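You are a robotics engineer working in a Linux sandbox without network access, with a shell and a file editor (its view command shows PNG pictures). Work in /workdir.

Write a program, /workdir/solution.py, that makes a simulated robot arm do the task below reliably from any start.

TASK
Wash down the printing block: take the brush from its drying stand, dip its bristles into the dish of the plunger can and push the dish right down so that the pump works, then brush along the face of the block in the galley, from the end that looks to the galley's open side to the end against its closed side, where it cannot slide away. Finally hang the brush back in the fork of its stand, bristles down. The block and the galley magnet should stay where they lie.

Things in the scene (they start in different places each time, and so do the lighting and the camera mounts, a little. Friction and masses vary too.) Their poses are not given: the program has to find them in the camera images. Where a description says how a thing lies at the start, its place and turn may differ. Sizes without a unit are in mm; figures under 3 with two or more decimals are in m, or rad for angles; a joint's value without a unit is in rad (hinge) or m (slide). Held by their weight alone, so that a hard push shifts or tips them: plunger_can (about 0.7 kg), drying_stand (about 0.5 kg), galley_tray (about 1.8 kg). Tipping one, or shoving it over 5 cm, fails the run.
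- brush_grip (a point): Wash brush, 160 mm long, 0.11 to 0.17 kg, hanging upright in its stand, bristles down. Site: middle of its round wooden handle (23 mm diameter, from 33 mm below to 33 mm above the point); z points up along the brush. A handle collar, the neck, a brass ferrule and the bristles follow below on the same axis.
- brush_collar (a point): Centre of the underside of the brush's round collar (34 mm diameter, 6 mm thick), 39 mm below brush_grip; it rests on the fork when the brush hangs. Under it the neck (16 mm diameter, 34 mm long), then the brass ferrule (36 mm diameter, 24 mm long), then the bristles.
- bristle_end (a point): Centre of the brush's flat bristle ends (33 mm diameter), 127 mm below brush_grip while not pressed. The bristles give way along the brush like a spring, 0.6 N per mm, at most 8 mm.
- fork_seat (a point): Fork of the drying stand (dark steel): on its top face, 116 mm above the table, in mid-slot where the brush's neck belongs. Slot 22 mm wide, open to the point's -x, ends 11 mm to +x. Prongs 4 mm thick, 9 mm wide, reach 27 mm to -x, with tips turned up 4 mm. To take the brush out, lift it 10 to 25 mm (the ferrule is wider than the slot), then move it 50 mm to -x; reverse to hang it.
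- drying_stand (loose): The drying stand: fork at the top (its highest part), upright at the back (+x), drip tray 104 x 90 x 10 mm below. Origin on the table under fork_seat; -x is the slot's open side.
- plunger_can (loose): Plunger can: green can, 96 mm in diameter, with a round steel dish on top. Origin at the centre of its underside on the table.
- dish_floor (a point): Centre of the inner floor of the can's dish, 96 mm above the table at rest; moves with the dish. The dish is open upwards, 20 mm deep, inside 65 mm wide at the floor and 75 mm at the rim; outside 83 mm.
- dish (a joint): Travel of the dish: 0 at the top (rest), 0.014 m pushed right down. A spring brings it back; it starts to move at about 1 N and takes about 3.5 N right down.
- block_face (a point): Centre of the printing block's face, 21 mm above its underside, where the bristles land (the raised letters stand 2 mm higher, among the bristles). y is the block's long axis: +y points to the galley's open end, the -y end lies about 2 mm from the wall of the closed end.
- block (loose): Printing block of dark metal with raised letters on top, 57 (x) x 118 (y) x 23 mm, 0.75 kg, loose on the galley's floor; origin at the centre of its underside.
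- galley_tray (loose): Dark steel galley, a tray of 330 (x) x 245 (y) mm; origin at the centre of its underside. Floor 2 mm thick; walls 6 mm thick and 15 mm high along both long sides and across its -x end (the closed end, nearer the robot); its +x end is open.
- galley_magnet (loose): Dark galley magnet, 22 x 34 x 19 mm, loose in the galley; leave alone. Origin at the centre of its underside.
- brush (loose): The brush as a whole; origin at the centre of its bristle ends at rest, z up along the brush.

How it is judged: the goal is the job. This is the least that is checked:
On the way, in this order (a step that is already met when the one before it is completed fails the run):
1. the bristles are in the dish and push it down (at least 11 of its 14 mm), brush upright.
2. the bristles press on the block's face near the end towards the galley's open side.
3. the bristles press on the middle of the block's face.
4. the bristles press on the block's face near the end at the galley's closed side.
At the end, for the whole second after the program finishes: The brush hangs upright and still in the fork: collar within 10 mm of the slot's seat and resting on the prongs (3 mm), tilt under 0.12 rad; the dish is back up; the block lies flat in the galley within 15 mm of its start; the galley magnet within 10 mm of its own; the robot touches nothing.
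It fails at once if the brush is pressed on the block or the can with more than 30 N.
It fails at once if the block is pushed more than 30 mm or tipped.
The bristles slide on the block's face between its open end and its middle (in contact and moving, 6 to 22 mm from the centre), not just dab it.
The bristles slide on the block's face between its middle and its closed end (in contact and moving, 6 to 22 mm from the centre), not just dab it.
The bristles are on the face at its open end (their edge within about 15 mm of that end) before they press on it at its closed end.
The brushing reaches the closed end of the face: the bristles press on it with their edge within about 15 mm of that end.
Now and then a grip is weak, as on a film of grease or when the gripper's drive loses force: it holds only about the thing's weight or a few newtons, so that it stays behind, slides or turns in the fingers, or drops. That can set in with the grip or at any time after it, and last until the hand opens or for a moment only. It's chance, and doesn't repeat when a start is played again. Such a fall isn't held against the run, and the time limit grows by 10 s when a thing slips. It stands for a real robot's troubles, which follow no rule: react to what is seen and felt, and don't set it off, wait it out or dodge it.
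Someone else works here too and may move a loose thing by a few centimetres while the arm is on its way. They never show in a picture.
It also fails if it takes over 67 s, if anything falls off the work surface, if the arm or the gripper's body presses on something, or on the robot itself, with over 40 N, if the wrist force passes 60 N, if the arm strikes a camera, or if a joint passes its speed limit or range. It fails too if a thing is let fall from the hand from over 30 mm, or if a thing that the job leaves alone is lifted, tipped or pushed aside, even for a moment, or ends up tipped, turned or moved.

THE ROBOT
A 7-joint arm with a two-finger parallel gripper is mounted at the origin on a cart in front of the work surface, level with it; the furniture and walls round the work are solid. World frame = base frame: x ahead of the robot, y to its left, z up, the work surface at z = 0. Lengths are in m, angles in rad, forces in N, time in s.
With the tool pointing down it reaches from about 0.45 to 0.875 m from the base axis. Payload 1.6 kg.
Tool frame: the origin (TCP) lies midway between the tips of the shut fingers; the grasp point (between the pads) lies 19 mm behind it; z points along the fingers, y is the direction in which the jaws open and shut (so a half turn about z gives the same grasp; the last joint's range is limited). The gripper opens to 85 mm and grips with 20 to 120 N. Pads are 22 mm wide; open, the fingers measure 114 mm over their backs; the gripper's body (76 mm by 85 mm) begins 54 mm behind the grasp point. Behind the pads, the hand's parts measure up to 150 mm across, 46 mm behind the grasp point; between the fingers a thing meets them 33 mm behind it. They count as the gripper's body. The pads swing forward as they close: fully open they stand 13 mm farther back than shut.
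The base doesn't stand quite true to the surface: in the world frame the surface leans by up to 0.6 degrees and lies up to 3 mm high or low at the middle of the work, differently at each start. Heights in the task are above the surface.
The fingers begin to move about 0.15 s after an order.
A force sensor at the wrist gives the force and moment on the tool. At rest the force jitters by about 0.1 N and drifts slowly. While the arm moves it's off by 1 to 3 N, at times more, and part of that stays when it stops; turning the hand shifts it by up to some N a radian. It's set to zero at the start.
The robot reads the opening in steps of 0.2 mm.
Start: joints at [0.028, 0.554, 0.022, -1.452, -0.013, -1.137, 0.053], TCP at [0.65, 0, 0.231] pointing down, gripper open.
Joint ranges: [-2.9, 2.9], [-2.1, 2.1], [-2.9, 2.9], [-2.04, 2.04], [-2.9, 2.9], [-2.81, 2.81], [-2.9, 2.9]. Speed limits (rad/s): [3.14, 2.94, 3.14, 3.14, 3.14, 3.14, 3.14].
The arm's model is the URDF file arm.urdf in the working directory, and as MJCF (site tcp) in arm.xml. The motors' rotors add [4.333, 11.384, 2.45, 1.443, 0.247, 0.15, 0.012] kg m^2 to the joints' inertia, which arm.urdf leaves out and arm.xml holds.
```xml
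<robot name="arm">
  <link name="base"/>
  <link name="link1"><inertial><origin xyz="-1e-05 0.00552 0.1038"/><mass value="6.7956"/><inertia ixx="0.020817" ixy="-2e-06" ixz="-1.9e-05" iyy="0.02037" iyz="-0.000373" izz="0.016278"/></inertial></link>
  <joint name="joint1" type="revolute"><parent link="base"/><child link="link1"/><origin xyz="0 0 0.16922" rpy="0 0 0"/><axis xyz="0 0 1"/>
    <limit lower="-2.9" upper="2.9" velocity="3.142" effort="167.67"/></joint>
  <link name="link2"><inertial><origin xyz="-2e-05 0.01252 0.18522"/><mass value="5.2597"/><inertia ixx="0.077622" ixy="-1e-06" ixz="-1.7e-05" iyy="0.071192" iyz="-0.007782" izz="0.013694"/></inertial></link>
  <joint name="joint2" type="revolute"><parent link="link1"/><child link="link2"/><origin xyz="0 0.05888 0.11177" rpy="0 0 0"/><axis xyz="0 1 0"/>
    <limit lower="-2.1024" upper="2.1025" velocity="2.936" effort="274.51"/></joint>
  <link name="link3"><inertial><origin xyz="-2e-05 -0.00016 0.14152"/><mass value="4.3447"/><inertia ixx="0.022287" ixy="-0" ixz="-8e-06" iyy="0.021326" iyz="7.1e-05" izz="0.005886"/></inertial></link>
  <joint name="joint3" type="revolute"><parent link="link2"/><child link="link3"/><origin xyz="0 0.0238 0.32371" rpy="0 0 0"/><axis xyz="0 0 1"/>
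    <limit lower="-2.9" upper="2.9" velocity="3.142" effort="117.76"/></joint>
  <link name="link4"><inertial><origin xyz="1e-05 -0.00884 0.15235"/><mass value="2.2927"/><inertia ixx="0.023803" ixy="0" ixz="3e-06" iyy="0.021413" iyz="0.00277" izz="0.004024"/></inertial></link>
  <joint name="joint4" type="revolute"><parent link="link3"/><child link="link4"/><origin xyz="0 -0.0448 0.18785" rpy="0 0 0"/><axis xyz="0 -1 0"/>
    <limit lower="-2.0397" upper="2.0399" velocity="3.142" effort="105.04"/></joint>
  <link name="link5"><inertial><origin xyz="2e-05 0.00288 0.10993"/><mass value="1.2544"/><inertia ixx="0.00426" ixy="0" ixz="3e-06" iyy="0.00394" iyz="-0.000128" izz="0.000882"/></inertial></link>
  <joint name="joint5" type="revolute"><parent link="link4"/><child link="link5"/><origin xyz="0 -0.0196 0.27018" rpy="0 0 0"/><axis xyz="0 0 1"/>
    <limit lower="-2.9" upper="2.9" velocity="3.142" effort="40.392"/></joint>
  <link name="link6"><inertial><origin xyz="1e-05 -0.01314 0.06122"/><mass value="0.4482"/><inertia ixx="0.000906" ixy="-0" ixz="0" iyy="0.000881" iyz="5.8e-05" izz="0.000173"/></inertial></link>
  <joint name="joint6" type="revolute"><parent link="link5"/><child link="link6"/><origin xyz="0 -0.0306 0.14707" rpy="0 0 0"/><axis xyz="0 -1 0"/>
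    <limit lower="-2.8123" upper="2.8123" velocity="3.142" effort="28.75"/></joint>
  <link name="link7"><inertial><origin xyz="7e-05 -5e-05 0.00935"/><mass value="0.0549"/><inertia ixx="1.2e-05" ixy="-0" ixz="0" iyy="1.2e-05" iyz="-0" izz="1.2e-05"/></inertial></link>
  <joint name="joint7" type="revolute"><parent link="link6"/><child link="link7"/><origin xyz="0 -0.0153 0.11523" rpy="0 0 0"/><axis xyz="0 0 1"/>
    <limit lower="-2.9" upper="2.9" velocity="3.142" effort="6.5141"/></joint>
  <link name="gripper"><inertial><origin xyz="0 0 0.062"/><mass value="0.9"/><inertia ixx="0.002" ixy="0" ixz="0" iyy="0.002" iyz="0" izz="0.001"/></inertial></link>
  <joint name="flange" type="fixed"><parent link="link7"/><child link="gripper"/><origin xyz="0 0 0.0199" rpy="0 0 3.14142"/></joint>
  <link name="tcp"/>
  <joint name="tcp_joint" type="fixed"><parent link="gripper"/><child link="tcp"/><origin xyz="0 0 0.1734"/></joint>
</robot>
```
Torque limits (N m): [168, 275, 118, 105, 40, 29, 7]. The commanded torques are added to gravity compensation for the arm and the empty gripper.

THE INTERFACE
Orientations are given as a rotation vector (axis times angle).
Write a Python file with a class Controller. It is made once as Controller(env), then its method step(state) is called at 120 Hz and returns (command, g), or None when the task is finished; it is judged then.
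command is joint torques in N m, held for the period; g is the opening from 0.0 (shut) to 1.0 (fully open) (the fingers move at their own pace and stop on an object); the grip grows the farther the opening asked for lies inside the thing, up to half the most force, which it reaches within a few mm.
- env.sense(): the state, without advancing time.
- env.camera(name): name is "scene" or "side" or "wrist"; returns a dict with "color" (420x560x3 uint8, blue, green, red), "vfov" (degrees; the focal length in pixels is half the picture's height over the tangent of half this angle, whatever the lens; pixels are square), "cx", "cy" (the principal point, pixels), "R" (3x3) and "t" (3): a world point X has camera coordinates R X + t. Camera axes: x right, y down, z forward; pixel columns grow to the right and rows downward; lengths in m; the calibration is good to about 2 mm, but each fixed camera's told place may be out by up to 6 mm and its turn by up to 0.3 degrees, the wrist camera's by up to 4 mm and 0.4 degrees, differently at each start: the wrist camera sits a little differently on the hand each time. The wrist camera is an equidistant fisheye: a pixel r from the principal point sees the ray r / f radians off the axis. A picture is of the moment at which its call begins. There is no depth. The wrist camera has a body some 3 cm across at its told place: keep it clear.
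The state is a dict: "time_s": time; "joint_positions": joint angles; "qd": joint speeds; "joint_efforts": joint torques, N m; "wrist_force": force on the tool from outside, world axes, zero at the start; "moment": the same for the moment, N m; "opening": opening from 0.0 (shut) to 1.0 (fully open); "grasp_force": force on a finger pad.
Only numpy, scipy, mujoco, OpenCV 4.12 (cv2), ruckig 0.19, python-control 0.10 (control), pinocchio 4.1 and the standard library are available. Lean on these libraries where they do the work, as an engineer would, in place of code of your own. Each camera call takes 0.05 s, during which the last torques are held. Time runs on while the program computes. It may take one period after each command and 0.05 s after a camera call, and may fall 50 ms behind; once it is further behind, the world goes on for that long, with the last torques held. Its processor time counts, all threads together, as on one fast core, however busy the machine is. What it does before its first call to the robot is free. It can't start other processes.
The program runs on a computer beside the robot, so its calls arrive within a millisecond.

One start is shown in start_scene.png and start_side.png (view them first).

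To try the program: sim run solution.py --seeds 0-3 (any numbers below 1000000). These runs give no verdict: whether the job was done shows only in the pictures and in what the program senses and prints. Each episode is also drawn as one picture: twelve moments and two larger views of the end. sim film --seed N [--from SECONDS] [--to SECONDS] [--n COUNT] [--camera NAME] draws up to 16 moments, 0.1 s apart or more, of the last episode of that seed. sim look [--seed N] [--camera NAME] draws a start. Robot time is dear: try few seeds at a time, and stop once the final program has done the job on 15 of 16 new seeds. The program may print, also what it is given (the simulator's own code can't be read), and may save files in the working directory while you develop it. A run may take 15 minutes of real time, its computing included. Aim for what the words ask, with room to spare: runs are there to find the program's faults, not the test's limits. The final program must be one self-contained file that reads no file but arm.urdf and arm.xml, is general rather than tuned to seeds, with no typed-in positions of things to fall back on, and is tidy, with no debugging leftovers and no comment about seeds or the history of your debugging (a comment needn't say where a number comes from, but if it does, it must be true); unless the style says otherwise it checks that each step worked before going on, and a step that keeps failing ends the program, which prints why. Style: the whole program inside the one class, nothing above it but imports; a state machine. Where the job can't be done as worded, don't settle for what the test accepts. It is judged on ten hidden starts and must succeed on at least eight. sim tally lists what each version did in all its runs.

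View /workdir/start_scene.png

View /workdir/start_side.png

```bash
cd /workdir; ls -la; cat arm.xml; sim --help; nproc; python -V
```

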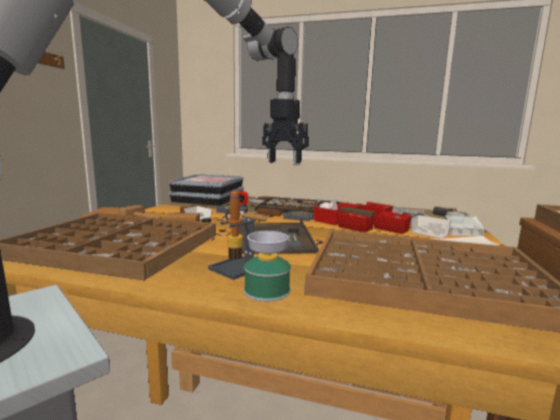

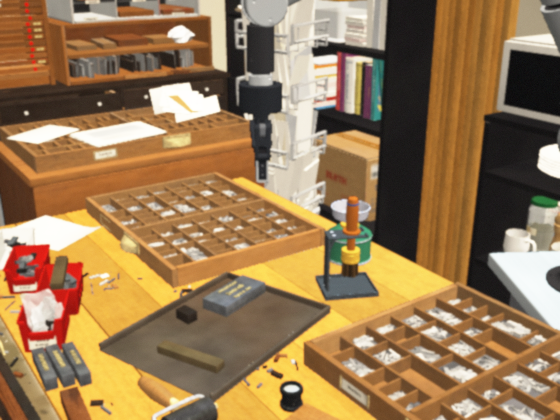

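```text
total 704
drwxr-xr-x  3 agent agent   4096 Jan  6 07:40 .
drwxr-xr-x 23 root  root    4096 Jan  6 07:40 ..
-rw-r--r--  1 agent agent   3477 Jan  1  1970 arm.urdf
-rw-r--r--  1 agent agent   2410 Jan  1  1970 arm.xml
drwxr-xr-x  2 agent agent   4096 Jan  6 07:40 pics
-rw-r--r--  1 agent agent 326119 Jan  1  1970 start_scene.png
-rw-r--r--  1 agent agent 372187 Jan  1  1970 start_side.png
<mujoco model="arm">
  <compiler angle="radian" eulerseq="XYZ"/>
  <worldbody>
    <body name="link1" pos="0 0 0.16922" euler="0 0 0">
      <joint name="joint1" axis="0 0 1" range="-2.9 2.9" armature="4.33"/>
      <inertial pos="-1e-05 0.00552 0.1038" mass="6.7956" fullinertia="0.020817 0.02037 0.016278 -2e-06 -1.9e-05 -0.000373"/>
      <body name="link2" pos="0 0.05888 0.11177" euler="0 0 0">
        <joint name="joint2" axis="0 1 0" range="-2.1024 2.1025" armature="11.4"/>
        <inertial pos="-2e-05 0.01252 0.18522" mass="5.2597" fullinertia="0.077622 0.071192 0.013694 -1e-06 -1.7e-05 -0.007782"/>
        <body name="link3" pos="0 0.0238 0.32371" euler="0 0 0">
          <joint name="joint3" axis="0 0 1" range="-2.9 2.9" armature="2.45"/>
          <inertial pos="-2e-05 -0.00016 0.14152" mass="4.3447" fullinertia="0.022287 0.021326 0.005886 -0 -8e-06 7.1e-05"/>
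          <body name="link4" pos="0 -0.0448 0.18785" euler="0 0 0">
            <joint name="joint4" axis="0 -1 0" range="-2.0397 2.0399" armature="1.44"/>
            <inertial pos="1e-05 -0.00884 0.15235" mass="2.2927" fullinertia="0.023803 0.021413 0.004024 0 3e-06 0.00277"/>
            <body name="link5" pos="0 -0.0196 0.27018" euler="0 0 0">
              <joint name="joint5" axis="0 0 1" range="-2.9 2.9" armature="0.247"/>
              <inertial pos="2e-05 0.00288 0.10993" mass="1.2544" fullinertia="0.00426 0.00394 0.000882 0 3e-06 -0.000128"/>
              <body name="link6" pos="0 -0.0306 0.14707" euler="0 0 0">
                <joint name="joint6" axis="0 -1 0" range="-2.8123 2.8123" armature="0.15"/>
                <inertial pos="1e-05 -0.01314 0.06122" mass="0.4482" fullinertia="0.000906 0.000881 0.000173 -0 0 5.8e-05"/>
                <body name="link7" pos="0 -0.0153 0.11523" euler="0 0 0">
                  <joint name="joint7" axis="0 0 1" range="-2.9 2.9" armature="0.0121"/>
                  <inertial pos="7e-05 -5e-05 0.00935" mass="0.0549" fullinertia="1.2e-05 1.2e-05 1.2e-05 -0 0 -0"/>
                  <body name="gripper" pos="0 0 0.0199" euler="0 0 3.14142">
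                    <inertial pos="0 0 0.062" mass="0.9" diaginertia="0.002 0.002 0.001"/>
                    <site name="tcp" pos="0 0 0.1734"/>
                  </body>
                </body>
              </body>
            </body>
          </body>
        </body>
      </body>
    </body>
  </worldbody>
</mujoco>usage: sim [-h] {run,look,film,tally} ...

positional arguments:
  {run,look,film,tally}

options:
  -h, --help            show this help message and exit
4
Python 3.13.15
```

```bash
cd /workdir; sim run --help; sim look --help; sim film --help; ls pics; for s in 0 1 2 3; do sim look --seed $s; done; sim look --seed 0 --camera wrist; ls pics
```

```text
usage: sim run [-h] [--seeds SEEDS] [--film] program

positional arguments:
  program

options:
  -h, --help     show this help message and exit
  --seeds SEEDS
  --film
usage: sim look [-h] [--seed SEED] [--camera CAMERA]

options:
  -h, --help       show this help message and exit
  --seed SEED
  --camera CAMERA
usage: sim film [-h] [--seed SEED] [--from START] [--to STOP] [--n N]
                [--camera CAMERA]

options:
  -h, --help       show this help message and exit
  --seed SEED
  --from START
  --to STOP
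  --n N
  --camera CAMERA
picture: /workdir/pics/look_1.png
picture: /workdir/pics/look_2.png
picture: /workdir/pics/look_3.png
picture: /workdir/pics/look_4.png
picture: /workdir/pics/look_5.png
look_1.png
look_2.png
look_3.png
look_4.png
look_5.png
```

View /workdir/pics/look_1.png

View /workdir/pics/look_2.png

View /workdir/pics/look_3.png

View /workdir/pics/look_5.png

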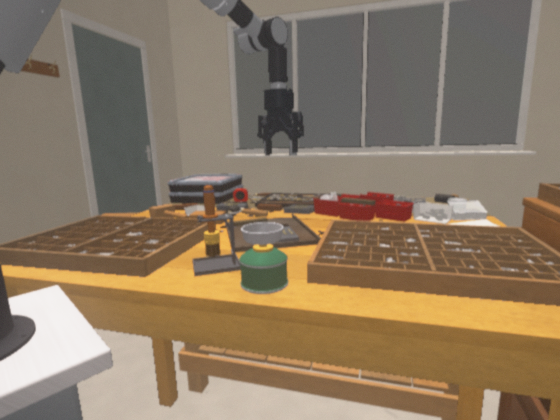

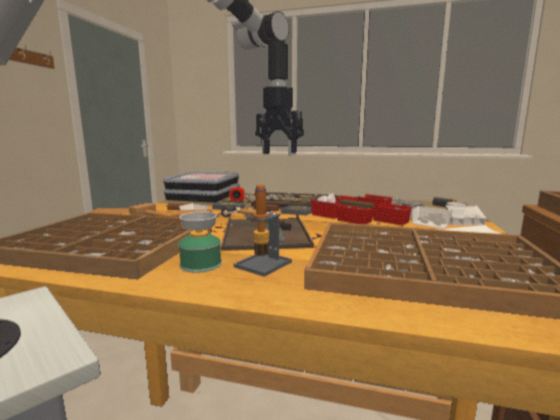

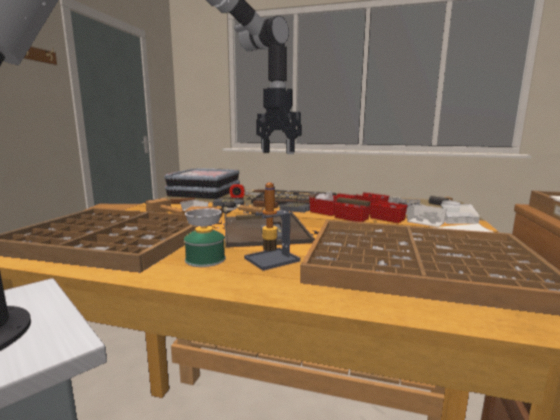

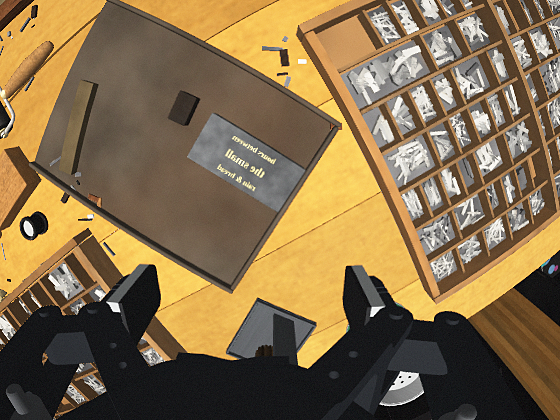

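```bash
mkdir -p /workdir/dev/d && cd /workdir && cat > dev/p0.py <<'E'
import numpy as np, mujoco, cv2, pickle,time
class Controller:
    def __init__(s, env):
        s.env=env
        s.m=mujoco.MjModel.from_xml_path('arm.xml'); s.d=mujoco.MjData(s.m)
        st=env.sense(); print(st)
        s.d.qpos[:]=st['joint_positions']; mujoco.mj_forward(s.m,s.d)
        p=s.d.site_xpos[0].copy(); R=s.d.site_xmat[0].reshape(3,3).copy()
        np.set_printoptions(precision=4,suppress=True)
        print(p,R)
        for n in ['scene','side','wrist']:
            c=env.camera(n); print(n,{k:v for k,v in c.items() if k!='color'})
            C=-np.array(c['R']).T@c['t']; print('C',C, 'tool',R.T@(C-p), R.T@np.array(c['R']).T)
        print(env.sense())
    def step(s,st): return None
E
sim run dev/p0.py --seeds 0
```

```text
seed 0: ran (1.45 s)
  peaks (forces smoothed over 0.04 s; joint_speed as a share of its limit): {'wrist_N': 0.02, 'joint_speed': 0.0}
  printed:
    {'time_s': 0.0, 'joint_positions': array([ 0.02820911,  0.55436997,  0.02247192, -1.45252143, -0.01292221,
           -1.13657553,  0.05280328]), 'qd': array([-1.37046058e-03, -5.68145297e-04, -1.12978024e-03, -4.47979898e-05,
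            6.43646434e-04,  2.09859441e-03,  2.07242941e-04]), 'joint_efforts': array([-2.60111545e-01, -4.11691161e+01, -1.73855607e+00,  1.26376171e+01,
           -5.44819184e-01, -1.30272996e-02,  2.86733029e-02]), 'wrist_force': array([0., 0., 0.]), 'moment': array([-0.00226929, -0.00146786, -0.00341338]), 'grasp_force': 0.0, 'opening': 0.9994379391100702}
    [0.6495 0.0001 0.2304] [[ 1.      0.0001 -0.0017]
     [ 0.0001 -1.      0.    ]
     [-0.0017 -0.     -1.    ]]
    scene {'vfov': 63.558992889985326, 'cx': 280.5830067464591, 'cy': 209.94761506759414, 'R': array([[ 0.7122, -0.701 , -0.0358],
           [-0.1702, -0.1229, -0.9777],
           [ 0.681 ,  0.7025, -0.2069]]), 't': array([-0.4596,  0.2087,  0.4936])}
    C [ 0.0267 -0.6433  0.2897] tool [-0.6229  0.6433 -0.0582] [[ 0.7122 -0.1685  0.6814]
     [ 0.7011  0.1229 -0.7024]
     [ 0.0346  0.978   0.2057]]
    side {'vfov': 34.07747355681576, 'cx': 275.9817208695062, 'cy': 216.11464263083556, 'R': array([[-0.9979,  0.0633, -0.0117],
           [ 0.0353,  0.3867, -0.9215],
           [-0.0539, -0.92  , -0.3881]]), 't': array([0.6053, 0.1069, 1.3607])}
    C [0.6735 1.1722 0.6337] tool [ 0.0235 -1.1722 -0.4033] [[-0.9979  0.037  -0.0533]
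     [-0.0635 -0.3867  0.92  ]
     [ 0.0134  0.9215  0.3882]]
    wrist {'vfov': 65.70646984690485, 'cx': 277.13116554958987, 'cy': 209.81795742953037, 'R': array([[ 0.0006, -1.    , -0.0008],
           [-0.9627, -0.0008,  0.2707],
           [-0.2707,  0.0007, -0.9627]]), 't': array([-0.0142,  0.5893,  0.5528])}
    C [ 0.717  -0.0141  0.3726] tool [ 0.0673  0.0142 -0.1423] [[ 0.0004 -0.9631 -0.2691]
     [ 1.      0.0006 -0.0007]
     [ 0.0008 -0.2691  0.9631]]
    {'time_s': 0.15, 'joint_positions': array([ 0.0282,  0.5544,  0.0225, -1.4525, -0.0129, -1.1366,  0.0528]), 'qd': array([ 0.0003,  0.0001,  0.0001, -0.0014, -0.0002, -0.0001,  0.0009]), 'joint_efforts': array([ -0.2138, -41.1297,  -1.7259,  12.5152,  -0.4994,  -0.0103,
            -0.0132]), 'wrist_force': array([-0.0169,  0.0596, -0.0628]), 'moment': array([-0.0086,  0.0055,  0.0031]), 'grasp_force': 0.0, 'opening': 0.9994379391100702}
1 run
```

```bash
cd /workdir; for s in 0 1 2 3 4 5 6 7 8 9 10 11; do sim look --seed $s --camera side; done >/dev/null; python -c "
import cv2,numpy as np
I=[cv2.imread(f'pics/look_{i}.png')[160:,60:500] for i in range(6,18)]
cv2.imwrite('dev/m.png',np.vstack([np.hstack(I[i:i+3]) for i in range(0,12,3)]))"; sim tally
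```

View /workdir/dev/m.png

```text
version 1, dev/p0.py: 1 runs, on seeds 0; peak wrist force 0 N, highest fall 0 mm, largest shift of a thing to be left alone 0 mm
The program as it stands hasn't run.
```

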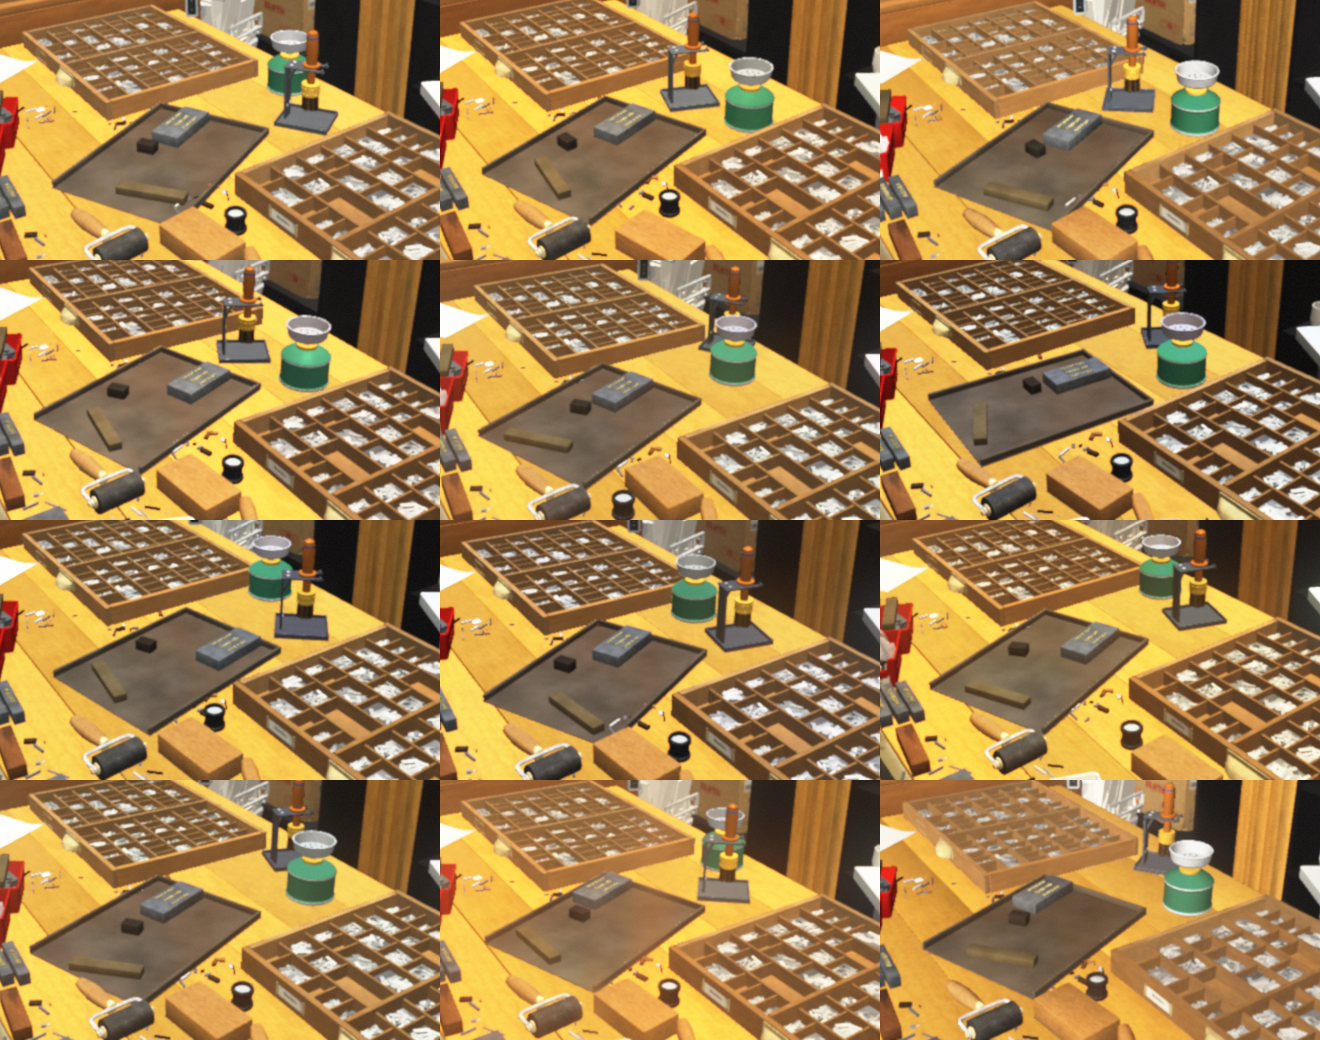

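```bash
cd /workdir && cat > dev/p1.py <<'E'
import numpy as np, mujoco, cv2, pickle,time, ruckig
from scipy.spatial.transform import Rotation as Rot
class Controller:
    DT=1/120
    DOWN=np.diag([1.,-1,-1])
    def __init__(s, env):
        s.env=env
        s.m=mujoco.MjModel.from_xml_path('arm.xml'); s.d=mujoco.MjData(s.m); s.m.opt.gravity[:]=0
        s.st=env.sense(); s.q=s.st['joint_positions'].copy(); s.qd=np.zeros(7); s.q0=s.q.copy()
        p,R,_=s.fk(s.q)
        s.otg=ruckig.Ruckig(6,s.DT); s.inp=ruckig.InputParameter(6); s.out=ruckig.OutputParameter(6)
        s.x=np.r_[p,Rot.from_matrix(R@s.DOWN).as_rotvec()]
        s.inp.current_position=s.x; s.inp.target_position=s.x
        s.inp.max_velocity=[.3]*3+[1.5]*3; s.inp.max_acceleration=[1.]*3+[4.]*3; s.inp.max_jerk=[6.]*3+[25.]*3
        s.I=np.zeros(7); s.g=1.; s.gen=s.run(); s.log=[]; s.pics=[]; s.done=True
    def fk(s,q):
        s.d.qpos[:]=q; mujoco.mj_kinematics(s.m,s.d); mujoco.mj_comPos(s.m,s.d)
        J=np.zeros((6,7)); mujoco.mj_jacSite(s.m,s.d,J[:3],J[3:],0)
        return s.d.site_xpos[0].copy(), s.d.site_xmat[0].reshape(3,3).copy(),J
    def move(s,p,yaw,v=.3):
        s.inp.target_position=np.r_[p,0,0,yaw]; s.inp.max_velocity=[v]*3+[1.5]*3
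        yield
        while not s.done: yield
    def wait(s,t):
        for i in range(int(t*120)): yield
    def snap(s,n):
        c=s.env.camera(n); c['name']=n; c['q']=s.st['joint_positions'].copy(); c['tcp']=s.fk(c['q'])[:2]; s.pics.append(c); yield
    def run(s):
        yield from s.wait(.1)
        for n in ['scene','side','wrist']: yield from s.snap(n)
        for p,y in [((.65,0,.27),0),((.5,0,.27),0),((.46,.06,.27),0),((.46,-.1,.27),0),((.5,-.05,.25),1.3),((.5,0,.25),-1.3),((.62,0,.23),.7)]:
            yield from s.move(p,y); yield from s.wait(.3); yield from s.snap('wrist')
        s.g=0
        yield from s.wait(1.2); yield from s.snap('wrist')
        pickle.dump((s.pics,s.log),open(f'dev/d/a_{int(time.time()*10)}.pkl','wb'))
    def step(s,st):
        s.st=st
        try: next(s.gen)
        except StopIteration: return None
        s.done=s.otg.update(s.inp,s.out)==ruckig.Result.Finished; s.out.pass_to_input(s.inp)
        s.x=np.array(s.out.new_position); Rt=Rot.from_rotvec(s.x[3:]).as_matrix()@s.DOWN
        q=s.q+s.qd*s.DT
        for i in range(2):
            p,R,J=s.fk(q); e=np.r_[s.x[:3]-p,Rot.from_matrix(Rt@R.T).as_rotvec()]
            A=np.vstack([J,[0,0,1,0,0,0,0]]); q=q+np.linalg.solve(A,np.r_[e,s.q0[2]-q[2]])
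        qd=(q-s.q)/s.DT; qdd=(qd-s.qd)/s.DT
        qm=st['joint_positions']; vm=st['qd']
        e=s.q-qm; ed=(qd+s.qd)/2-vm
        pr=s.fk(s.q)[0]
        s.q,s.qd=q,qd
        s.d.qpos[:]=qm; s.d.qvel[:]=qd; mujoco.mj_forward(s.m,s.d); M=np.zeros((7,7)); mujoco.mj_fullM(s.m,s.d,M) if not hasattr(s.d,'qM') else mujoco.mj_fullM(s.m,M,s.d.qM)
        w=28
        s.I+=e*s.DT
        tau=M@(qdd+w*w*e+1.6*w*ed+w*w*6*s.I)+s.d.qfrc_bias
        s.log.append(np.r_[st['time_s'],e,s.d.site_xpos[0]-pr,st['wrist_force'],st['moment'],tau,qd,qdd,vm,st['opening'],st['grasp_force'],qm])
        return tau,s.g
E
python -c "import mujoco;print(mujoco.__version__, mujoco.mj_fullM.__doc__)"; sim run dev/p1.py --seeds 0; ls dev/d
```

```text
3.10.0 mj_fullM(m: mujoco._structs.MjModel, d: mujoco._structs.MjData, dst: typing.Annotated[numpy.typing.NDArray[numpy.float64], "[m, n]", "flags.writeable", "flags.c_contiguous"]) -> None

Convert sparse inertia matrix into full (i.e. dense) matrix.

seed 0: stopped at 0.00 s: the program stopped with an error, or used up its computing time (0.0 s)
  peaks (forces smoothed over 0.04 s; joint_speed as a share of its limit): {'wrist_N': 0.0, 'joint_speed': 0.0}
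  printed:
    Traceback (most recent call last):
      File "/workdir/dev/p1.py", line 51, in step
        s.d.qpos[:]=qm; s.d.qvel[:]=qd; mujoco.mj_forward(s.m,s.d); M=np.zeros((7,7)); mujoco.mj_fullM(s.m,s.d,M) if not hasattr(s.d,'qM') else mujoco.mj_fullM(s.m,M,s.d.qM)
                                                                                                                                                ~~~~~~~~~~~~~~~^^^^^^^^^^^^^^
    TypeError: mj_fullM(): incompatible function arguments. The following argument types are supported:
        1. (m: mujoco._structs.MjModel, d: mujoco._structs.MjData, dst: typing.Annotated[numpy.typing.NDArray[numpy.float64], "[m, n]", "flags.writeable", "flags.c_contiguous"]) -> None
    
    Invoked with: <mujoco._structs.MjModel object at 0x7f85c825a870>, array([[0., 0., 0., 0., 0., 0., 0.],
           [0., 0., 0., 0., 0., 0., 0.],
           [0., 0., 0., 0., 0., 0., 0.],
           [0., 0., 0., 0., 0., 0., 0.],
           [0., 0., 0., 0., 0., 0., 0.],
           [0., 0., 0., 0., 0., 0., 0.],
           [0., 0., 0., 0., 0., 0., 0.]]), array([ 6.23280077e+00,  1.45195665e+01, -2.43664283e-01,  3.08840750e+00,
            1.59416457e-01,  9.14917473e-01,  2.05856571e+00,  6.49708241e-03,
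           -6.14676099e-01, -1.31163971e-03,  2.84241600e-01, -3.02815625e-02,
            9.89389378e-02,  3.25041869e-02,  1.22824690e-01,  1.90399075e-01,
           -4.08715391e-03,  7.74361834e-02,  2.08700871e-02,  1.44540496e-02,
            7.24145942e-03,  1.31120004e-02, -3.16227067e-07,  4.26251371e-04,
            1.10788068e-05, -8.59693611e-04, -2.81200922e-07, -1.00950150e-03])
1 run
```

```bash
cd /workdir && sed -i "s/ if not hasattr(s.d,'qM') else mujoco.mj_fullM(s.m,M,s.d.qM)//" dev/p1.py; sim run dev/p1.py --seeds 0; ls dev/d; python -c "import matplotlib"
cat > dev/v1.py <<'E'
import pickle,glob,sys,numpy as np,cv2
np.set_printoptions(precision=2,suppress=True,linewidth=200)
P,L=pickle.load(open(sorted(glob.glob('dev/d/a_*'))[-1],'rb')); L=np.array(L)
for r in L[::15]: print('%.2f'%r[0],r[1:8]*1e3,r[8:11]*1e3,r[11:14],r[17:24])
I=[p['color'] for p in P[2:]]
cv2.imwrite('dev/m.png',np.vstack([np.hstack(I[i:i+3]) for i in range(0,9,3)]))
E
python dev/v1.py
```

View /workdir/dev/m.png

```text
seed 0: ran (14.17 s)
  peaks (forces smoothed over 0.04 s; joint_speed as a share of its limit): {'wrist_N': 0.98, 'joint_speed': 0.48}
seed 0 drawn, picture: /workdir/pics/film_3_0.png
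1 run
a_17992213928.pkl
0.00 [0. 0. 0. 0. 0. 0. 0.] [0. 0. 0.] [0. 0. 0.] [ 0.42  0.36  0.21 -0.02  0.01 -0.02 -0.  ]
0.28 [-0.   -0.    0.    0.    0.   -0.01  0.  ] [ 0.  0. -0.] [0.01 0.02 0.02] [ 0.01 -0.51 -0.09  0.01 -0.   -0.    0.  ]
0.40 [-0.01 -0.33 -0.    0.92  0.03 -2.23 -0.02] [ 0.23  0.02 -0.57] [-0.39  0.06 -0.49] [ -0.41 -15.27  -0.37   4.41  -0.05  -0.75  -0.  ]
0.53 [-0.   -0.09  0.    0.45  0.34 -1.8  -0.27] [ 0.35 -0.07 -0.22] [-0.12  0.17 -1.51] [ 0.35 -7.33 -0.    2.58  0.12 -0.55 -0.  ]
0.65 [ 0.02 -0.04  0.01  0.14  0.73 -0.57 -0.61] [ 0.13 -0.22 -0.05] [-0.34  0.9   0.51] [ 0.38  1.19  0.22  0.39  0.33 -0.31 -0.01]
0.78 [ 0.03 -0.04  0.01  0.09  0.92 -0.02 -0.78] [-0.01 -0.29 -0.02] [-0.58  0.19  0.65] [-0.09  1.78  0.12  0.06  0.47 -0.25 -0.02]
0.90 [ 0.03 -0.    0.01  0.02  0.93  0.16 -0.78] [-0.03 -0.29  0.03] [-0.06  0.12 -0.05] [ 0.57 -4.27  0.13  1.64  0.62 -0.41 -0.02]
1.02 [ 0.02  0.01  0.01 -0.03  0.93  0.16 -0.78] [-0.   -0.29  0.06] [ 0.21  0.19 -0.21] [ 0.86 -5.3   0.25  1.8   0.78 -0.39 -0.03]
1.15 [ 0.03  0.01  0.   -0.03  0.93  0.16 -0.79] [-0.01 -0.29  0.06] [ 0.02  0.13 -0.14] [ 1.13 -4.55  0.34  1.65  0.92 -0.37 -0.04]
1.32 [ 0.05 -0.11 -0.   -1.51 -0.89  1.06 -0.74] [0.33 0.23 0.48] [0.44 0.19 0.03] [  2.02 -19.5    0.27  -5.56   0.54  -0.11  -0.04]
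1.45 [ 0.41 -0.07 -0.   -1.49 -0.58  4.79 -0.19] [-0.82 -0.15  0.51] [ 0.85 -0.75 -0.07] [  5.15 -29.53   0.51  -6.73   0.59   0.51  -0.03]
1.57 [ 0.28 -0.04  0.01 -0.57  0.25  2.16  1.28] [-0.39 -0.27  0.21] [ 0.22  0.41 -0.19] [  4.46 -22.84   0.45  -5.37   0.74   0.39  -0.01]
1.70 [ 0.08 -0.04  0.02 -0.2   0.75  0.68  3.49] [-0.09 -0.27  0.09] [ 0.02  0.19 -0.23] [ 3.77 -5.48  0.67 -1.95  0.76  0.4   0.03]
1.82 [ 0.03 -0.    0.03 -0.03  0.15  0.1   5.93] [-0.01 -0.08  0.02] [-0.46  0.4   0.08] [3.63 6.68 0.93 0.64 0.74 0.46 0.09]
1.95 [ 0.05  0.    0.05  0.07  0.03 -0.14  6.74] [ 0.   -0.05 -0.02] [ 0.22  0.05 -0.58] [ 2.49 18.36  0.97  2.17  0.71  0.51  0.13]
2.08 [ 0.03  0.02  0.05  0.13  0.01 -0.25  2.27] [ 0.01 -0.04 -0.03] [-0.75 -0.06 -0.35] [ 3.06 12.61  1.24  1.25  0.73  0.47  0.12]
2.20 [ 0.02  0.04  0.04  0.14 -0.01 -0.23  0.27] [-0.   -0.02 -0.03] [-0.15  0.16 -0.33] [ 3.77 -4.12  0.96 -1.62  0.76  0.4   0.11]
2.33 [ 0.02  0.1   0.03  0.17 -0.01 -0.23 -0.11] [-0.02 -0.02 -0.01] [-0.01  0.09 -0.32] [ 3.67 -2.83  1.14 -1.69  0.77  0.36  0.11]
2.45 [ 0.02  0.1   0.03  0.18 -0.01 -0.23 -0.11] [-0.02 -0.02 -0.02] [-0.09  0.25 -0.32] [ 3.66 -3.12  1.27 -1.39  0.75  0.37  0.11]
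2.62 [ 0.07 -0.05  0.05 -0.03  0.01 -0.12  0.3 ] [ 0.05 -0.06 -0.01] [ 0.46 -0.34 -0.31] [  7.94 -13.55   1.5   -3.53   0.87   0.33   0.14]
2.75 [ 0.06 -0.05  0.09 -0.13  0.26  0.36  1.09] [-0.04 -0.14  0.04] [ 0.81 -0.24 -0.91] [ 15.46 -13.19   2.78  -3.12   1.09   0.38   0.17]
2.88 [ 0.04 -0.02  0.05 -0.08 -0.25  0.14  2.32] [-0.01  0.02  0.01] [ 0.29 -0.78 -0.09] [ 7.44 -3.12  1.86 -1.64  0.76  0.41  0.18]
3.00 [ 0.07 -0.01  0.02 -0.06 -0.19  0.01  1.48] [0.02 0.01 0.01] [-0.69 -0.95  0.39] [-0.85 -3.94  0.6  -1.92  0.66  0.39  0.15]
3.12 [ 0.03  0.02  0.01  0.06  0.05 -0.03 -1.02] [-0.01 -0.04 -0.01] [-0.6   0.88 -0.33] [-5.16 11.25  0.73  0.89  0.59  0.49  0.11]
3.25 [-0.04 -0.03  0.04 -0.02  0.06 -0.08 -2.46] [ 0.04 -0.01 -0.  ] [ 0.01 -0.08  0.03] [ 3.82 -4.05  1.58 -1.71  0.77  0.4   0.11]
3.38 [-0.15  0.04  0.04  0.06  0.04 -0.08 -2.47] [-0.01  0.04  0.  ] [-0.09 -0.12 -0.08] [ 3.35 -4.2   1.77 -1.64  0.78  0.4   0.09]
3.50 [-0.14  0.04  0.05  0.05  0.04 -0.08 -2.46] [-0.01  0.03  0.  ] [ 0.01  0.01 -0.03] [ 3.27 -3.38  1.59 -1.57  0.78  0.38  0.07]
3.67 [-0.57 -0.    0.04  0.    0.04 -0.07 -2.89] [-0.01  0.23  0.  ] [-0.04  0.14 -0.12] [-7.07 -5.49  0.55 -2.09  0.63  0.35  0.03]
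3.80 [ -1.31  -0.07  -0.01  -0.02   0.05   0.28 -13.43] [-0.14  0.58 -0.02] [0.28 0.8  0.33] [-15.82  -7.09  -0.52  -2.13   0.48   0.43  -0.19]
3.92 [ -0.57  -0.01  -0.     0.     0.14   0.08 -12.17] [-0.04  0.22  0.  ] [-0.43  1.42 -0.53] [-15.61  -2.79  -0.34  -1.71   0.53   0.37  -0.22]
4.05 [-0.26  0.    0.04  0.01  0.21 -0.   -6.22] [0.   0.05 0.01] [0.25 0.18 0.32] [-7.75  0.27  0.81 -1.11  0.69  0.38 -0.22]
4.17 [-0.15  0.67  0.05  1.85  0.15 -1.08 -2.21] [-0.61  0.02 -0.36] [-0.18 -1.37  0.14] [-4.16  9.05  1.25  3.01  0.71  0.28 -0.2 ]
4.30 [ 0.03  0.29  0.08  1.01 -0.01 -3.04  0.36] [ 0.41 -0.08 -0.23] [ 0.27 -1.11  0.5 ] [ 5.06  2.62  2.37  1.45  0.85 -0.32 -0.16]
4.42 [ 0.09  0.1   0.09  0.4  -0.17 -3.28  2.68] [ 0.78 -0.15 -0.1 ] [-0.73 -0.76 -0.28] [ 6.27 -1.16  2.66  0.95  0.84 -0.45 -0.12]
4.55 [ 0.16  0.05  0.06  0.11 -0.24 -1.07  3.59] [ 0.25 -0.08 -0.02] [ 0.15  0.07 -0.15] [ 0.08  2.11  1.93  1.43  0.71 -0.4  -0.11]
4.67 [ 0.18 -0.03  0.05 -0.03 -0.26 -0.23  3.37] [ 0.06 -0.05 -0.01] [-0.12  0.19 -0.19] [-3.57  2.97  1.69  1.68  0.61 -0.41 -0.09]
4.80 [ 0.18 -0.03  0.04 -0.03 -0.26 -0.03  3.37] [ 0.   -0.04 -0.01] [-0.06  0.18 -0.09] [-2.99  3.86  1.74  1.74  0.56 -0.4  -0.06]
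4.92 [ 0.18 -0.03  0.04 -0.03 -0.26 -0.01  3.37] [-0.   -0.03 -0.01] [-0.15  0.08 -0.07] [-2.41  3.85  1.93  1.59  0.54 -0.4  -0.04]
5.10 [ 1.41  0.03 -0.15 -0.04 -0.33  1.94  0.45] [-0.68 -0.41  0.01] [-0.95 -0.28 -0.63] [ 8.03  6.33  2.41  2.18  0.6   0.2  -0.13]
5.22 [ 0.78  0.04 -0.25 -0.14 -0.52  3.58 -7.56] [-1.05  0.03  0.04] [ 0.64 -0.88  0.07] [ 4.03  4.44  1.79  1.81  0.41  0.46 -0.25]
5.35 [ 0.26  0.02 -0.26 -0.05 -0.71  1.38 -8.36] [-0.37  0.24 -0.01] [-0.15  0.03  0.72] [ 4.08  4.28  1.19  1.73  0.26  0.38 -0.32]
5.47 [ 0.07 -0.   -0.26  0.   -0.91  0.33 -7.31] [-0.06  0.34 -0.05] [-0.79 -0.01  0.23] [ 3.98  4.77  0.65  1.75  0.06  0.4  -0.33]
5.60 [ 0.07  0.02 -0.26 -0.01 -1.1   0.08 -3.94] [ 0.02  0.38 -0.03] [-1.11  0.14  0.47] [ 4.16  4.67  0.28  1.75 -0.15  0.4  -0.32]
5.72 [ 0.06 -0.   -0.26 -0.03 -1.3   0.03 -1.08] [ 0.04  0.44 -0.05] [-0.28 -1.1   0.82] [ 4.24  4.68 -0.45  1.68 -0.41  0.41 -0.32]
5.85 [ 0.05  0.01 -0.26 -0.01 -1.5  -0.01 -0.06] [ 0.04  0.5  -0.06] [-1.13 -0.82 -0.24] [ 4.    4.64 -0.87  1.68 -0.71  0.4  -0.32]
5.97 [ 0.03 -0.01 -0.26 -0.01 -1.52  0.01  0.84] [ 0.03  0.51 -0.06] [-1.03 -1.05  0.61] [ 4.03  5.3  -1.38  1.74 -0.8   0.4  -0.25]
6.10 [ 0.02  0.02 -0.26  0.   -0.24  0.    4.02] [ 0.03  0.18 -0.01] [-1.33 -0.21  0.36] [ 3.76  5.86 -1.75  1.68 -0.75  0.4  -0.17]
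6.22 [ 0.03 -0.01 -0.26  0.01  0.03  0.01  6.67] [ 0.03  0.11 -0.01] [-2.22 -1.69  0.21] [ 3.36  4.81 -2.16  1.69 -0.77  0.4  -0.1 ]
6.35 [ 0.04 -0.02 -0.13  0.01  0.03  0.01  6.47] [ 0.01  0.04 -0.01] [-1.62 -0.52 -0.08] [ 1.98 -2.79 -2.18  1.56 -0.79  0.32 -0.1 ]
6.47 [-0.06 -0.    0.06  0.01  0.03  0.03  6.38] [-0.02 -0.01 -0.  ] [-1.78 -0.5   0.13] [ 3.77  4.1  -1.95  1.7  -0.75  0.4  -0.05]
6.60 [-0.05 -0.03  0.06  0.01  0.03  0.03  6.38] [-0.02 -0.01 -0.02] [-1.71 -0.75  0.04] [ 3.53  3.98 -1.92  1.8  -0.74  0.42 -0.  ]
6.78 [-0.03 -0.03  0.07  0.    0.03  0.03  6.47] [-0.02 -0.03 -0.01] [-1.68 -0.81  0.06] [ 5.6   2.94 -1.39  1.71 -0.7   0.42  0.07]
6.90 [-0.03 -0.38  0.06 -0.47  0.04  0.17 10.71] [ 0.18 -0.03 -0.02] [-2.04 -0.81  0.91] [ 3.55 -3.74 -1.61  0.41 -0.71  0.38  0.22]
7.03 [ 0.   -0.47  0.07 -1.12  0.05  0.35  8.86] [ 0.46 -0.06  0.17] [-1.53 -1.18 -0.02] [ 3.89 -4.94 -1.64 -1.4  -0.67  0.36  0.29]
7.15 [-0.02 -0.16  0.07 -1.03  0.06  0.53  7.87] [ 0.36 -0.05  0.29] [-0.97  0.12  1.16] [ 3.98 -3.84 -1.53 -1.74 -0.63  0.43  0.35]
7.28 [-0.01 -0.06  0.06 -0.33  0.07  0.37  6.36] [ 0.05 -0.04  0.09] [-1.52 -0.72 -0.6 ] [ 4.16 -4.52 -1.54 -1.59 -0.62  0.38  0.35]
7.40 [ 0.   -0.01  0.06 -0.09  0.08 -0.04  2.93] [ 0.06 -0.05  0.03] [-1.3   0.2   1.03] [ 3.8  -4.56 -1.33 -1.77 -0.61  0.4   0.34]
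7.53 [-0.02 -0.03  0.06 -0.01  0.09  0.02  0.68] [-0.01 -0.04 -0.01] [-0.65  0.5  -0.23] [ 3.57 -4.7  -1.09 -1.71 -0.59  0.41  0.34]
7.65 [-0.01  0.01  0.06 -0.02  0.09  0.15  0.03] [-0.04 -0.05  0.02] [-1.41 -0.44 -0.34] [ 3.65 -3.31 -1.09 -1.85 -0.57  0.44  0.34]
7.78 [-0.01  0.02  0.06 -0.01  0.1   0.24 -0.07] [-0.07 -0.05  0.02] [-0.56  0.37 -0.03] [ 3.95 -4.45 -1.18 -1.66 -0.56  0.45  0.34]
7.90 [-0.01 -0.01  0.06  0.02  0.11 -0.24 -0.04] [ 0.06 -0.05 -0.01] [-0.04  0.96  0.65] [ 3.57 -4.28 -1.06 -1.73 -0.54  0.39  0.34]
8.03 [-0.   -0.    0.06 -0.01  0.11 -0.15  0.  ] [ 0.05 -0.06  0.01] [ 0.13  0.08 -1.  ] [ 3.47 -4.07 -0.8  -1.69 -0.52  0.39  0.34]
8.15 [-0.02  0.02  0.06 -0.    0.12 -0.08  0.01] [ 0.02 -0.05  0.02] [-0.55 -0.94 -0.26] [ 3.79 -4.08 -0.8  -1.68 -0.5   0.38  0.34]
8.28 [ 0.03 -0.02  0.06  0.02  0.13 -0.    0.01] [-0.01 -0.08 -0.01] [ 1.02 -0.42 -0.07] [ 4.02 -4.5  -0.53 -1.65 -0.45  0.4   0.34]
8.40 [-0.01 -0.01  0.06 -0.02  0.12  0.05 -0.01] [-0.01 -0.06  0.01] [ 0.87 -0.94  0.93] [ 3.62 -4.38 -0.43 -1.7  -0.46  0.41  0.34]
8.53 [-0.03 -0.01  0.06  0.03  0.13  0.1  -0.06] [-0.05 -0.05 -0.01] [ 0.76  0.16 -0.57] [ 3.79 -4.43 -0.35 -1.72 -0.43  0.41  0.32]
8.65 [-0.    0.01  0.06 -0.05  0.13  0.13 -1.63] [-0.02 -0.06  0.03] [ 1.   -2.78 -0.96] [ 4.04 -4.43 -0.03 -1.84 -0.4   0.44  0.24]
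8.78 [-0.02 -0.01  0.07 -0.03  0.13  0.16 -5.14] [-0.03 -0.06  0.01] [ 2.46 -1.44 -0.14] [ 3.93 -5.32 -0.08 -1.62 -0.36  0.45  0.16]
8.90 [ 0.    0.    0.06  0.04  0.13 -0.2  -7.07] [ 0.04 -0.06 -0.01] [ 1.1  -1.69 -0.29] [ 3.23 -4.59 -0.04 -1.79 -0.37  0.38  0.11]
9.03 [ 0.01 -0.    0.07  0.04  0.13 -0.26 -6.74] [ 0.06 -0.07 -0.01] [ 1.08 -1.56  0.02] [ 4.02 -3.54  0.07 -1.65 -0.32  0.4   0.09]
9.15 [ 0.01 -0.01  0.06  0.03  0.13 -0.26 -6.74] [ 0.06 -0.07 -0.01] [ 1.06 -1.56 -0.02] [ 3.89 -4.35  0.02 -1.63 -0.32  0.35  0.04]
9.28 [ 0.01 -0.    0.06  0.04  0.13 -0.26 -6.74] [ 0.06 -0.07 -0.01] [ 1.05 -1.41  0.08] [ 3.61 -3.71  0.16 -1.69 -0.31  0.31 -0.01]
9.45 [-0.03  0.46  0.06  0.36  0.11 -0.02 -7.99] [-0.17 -0.06  0.11] [ 0.99 -1.42  0.71] [ 3.2  18.44  0.79  1.8  -0.3   0.51 -0.13]
9.57 [ -0.49   0.49   0.06   1.65  -0.18  -1.47 -10.3 ] [-0.4   0.25 -0.35] [ 1.32 -1.34 -0.34] [-0.14  8.54  0.22  2.61 -0.48  0.04 -0.24]
9.70 [-1.17  0.2   0.05  0.78 -0.59 -4.17 -8.54] [ 0.86  0.79 -0.2 ] [ 1.45 -0.67 -0.28] [-4.62  5.08 -0.1   1.9  -0.71 -0.52 -0.31]
9.82 [-0.54  0.06  0.06  0.26 -0.99 -2.01 -7.61] [ 0.45  0.54 -0.1 ] [ 1.65 -0.69 -0.2 ] [-3.45  5.28 -0.13  1.74 -0.9  -0.4  -0.35]
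9.95 [-0.16  0.03  0.06  0.05 -0.23 -0.54 -5.31] [ 0.13  0.13 -0.01] [ 0.35 -0.09 -0.63] [-3.74  5.05 -0.14  1.82 -0.75 -0.39 -0.34]
10.07 [-0.04 -0.01  0.05  0.01 -0.01 -0.09 -1.96] [ 0.02  0.   -0.01] [ 0.71  0.74 -0.37] [-3.84  4.31 -0.05  1.86 -0.76 -0.41 -0.33]
10.20 [-0.    0.02  0.05  0.01  0.   -0.03 -0.33] [ 0.   -0.02  0.01] [ 0.09  0.75 -0.7 ] [-3.97  6.55 -0.02  1.89 -0.77 -0.42 -0.33]
10.32 [ 0.   -0.03  0.05  0.01 -0.01 -0.01  0.04] [-0.01 -0.02 -0.02] [ 0.95 -0.28 -0.25] [-4.1   4.62  0.09  1.96 -0.77 -0.41 -0.33]
10.45 [ 0.01  0.    0.04  0.   -0.02 -0.01  0.03] [-0.   -0.02  0.  ] [-0.36  0.87 -0.62] [-4.    6.09  0.22  1.79 -0.76 -0.42 -0.33]
10.57 [ 0.    0.    0.04  0.   -0.01 -0.    0.03] [-0.   -0.02  0.  ] [-0.38 -0.39  0.68] [-3.45  3.75  0.29  1.95 -0.77 -0.42 -0.33]
10.70 [ 0.01  0.02  0.05  0.02 -0.01 -0.01  0.01] [-0.01 -0.03  0.01] [ 0.66 -0.77  1.4 ] [-3.5   5.68  0.51  1.72 -0.75 -0.43 -0.33]
10.82 [-0.01  0.03  0.04 -0.01 -0.01 -0.01  0.52] [ 0.   -0.01  0.02] [-1.06 -1.37 -0.38] [-3.87  4.95  0.62  1.87 -0.77 -0.41 -0.28]
10.95 [ 0.03 -0.01  0.04  0.01 -0.   -0.01  3.55] [-0.   -0.04 -0.01] [-0.06 -0.75 -0.17] [-3.36  5.91  0.47  1.87 -0.76 -0.41 -0.19]
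11.07 [ 0.02 -0.02  0.04 -0.03 -0.04 -0.    6.44] [ 0.01 -0.02 -0.  ] [-0.9  -0.04 -0.76] [-3.36 -1.49  0.44  0.34 -0.76 -0.43 -0.12]
11.20 [-0.    0.    0.03  0.03 -0.01  0.22  7.03] [-0.08 -0.02 -0.01] [-1.18  0.14 -0.51] [-3.13 -5.32  0.46  1.09 -0.75 -0.4  -0.1 ]
11.32 [-0.02 -0.01  0.04 -0.07 -0.01  0.36  6.65] [-0.08 -0.01  0.03] [-1.36 -0.11 -0.16] [-3.98  3.97  0.51  1.58 -0.78 -0.34 -0.06]
11.45 [-0.02 -0.06  0.04 -0.09 -0.01  0.36  6.66] [-0.07 -0.01  0.  ] [-1.35 -0.07 -0.22] [-4.03  4.03  0.72  1.65 -0.76 -0.28 -0.01]
11.62 [-0.02 -0.05  0.04 -0.09 -0.01  0.36  6.66] [-0.07 -0.01  0.  ] [-1.33 -0.11 -0.06] [-3.42  4.21  0.89  1.44 -0.75 -0.24  0.04]
11.75 [-0.02 -0.05  0.04 -0.09 -0.02  0.36  6.65] [-0.07 -0.01  0.  ] [-1.22 -0.21 -0.15] [-3.95  3.54  0.72  1.4  -0.75 -0.22  0.09]
11.88 [-0.01 -0.05  0.04 -0.09 -0.01  0.36  6.65] [-0.07 -0.01  0.  ] [-1.3  -0.17 -0.26] [-3.57  3.08  0.94  1.46 -0.75 -0.17  0.14]
12.00 [-0.02 -0.05  0.04 -0.09 -0.01  0.36  2.18] [-0.07 -0.01  0.  ] [-1.1  -0.17 -0.23] [-3.96  1.24  1.06  1.36 -0.78 -0.14  0.12]
12.12 [-0.02 -0.05  0.04 -0.09 -0.01  0.36  0.2 ] [-0.07 -0.01  0.  ] [-1.06 -0.2  -0.16] [-3.64  1.18  1.04  1.33 -0.74 -0.11  0.11]
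12.25 [-0.02 -0.05  0.04 -0.09 -0.01  0.36 -0.12] [-0.07 -0.01  0.  ] [-1.08 -0.06 -0.22] [-4.26  1.21  0.98  1.18 -0.76 -0.07  0.11]
12.38 [-0.02 -0.05  0.03 -0.09 -0.01  0.36 -0.11] [-0.07 -0.01  0.  ] [-1.16 -0.02 -0.35] [-4.27 -0.1   0.99  1.15 -0.77 -0.03  0.11]
12.50 [-0.02 -0.05  0.04 -0.09 -0.02  0.36 -0.11] [-0.07 -0.01  0.  ] [-1.06 -0.13 -0.1 ] [-3.95  0.06  1.16  1.02 -0.75  0.    0.11]
12.62 [ 0.   -0.05  0.04 -0.1  -0.01  0.36 -0.12] [-0.07 -0.02  0.  ] [-1.13 -0.06 -0.18] [-3.59  0.31  1.2   0.86 -0.77  0.03  0.11]
12.75 [ 0.06 -0.05  0.04 -0.09 -0.01  0.36 -0.11] [-0.07 -0.06  0.  ] [-1.23 -0.14 -0.1 ] [-3.33 -1.21  1.27  0.82 -0.77  0.06  0.11]
```

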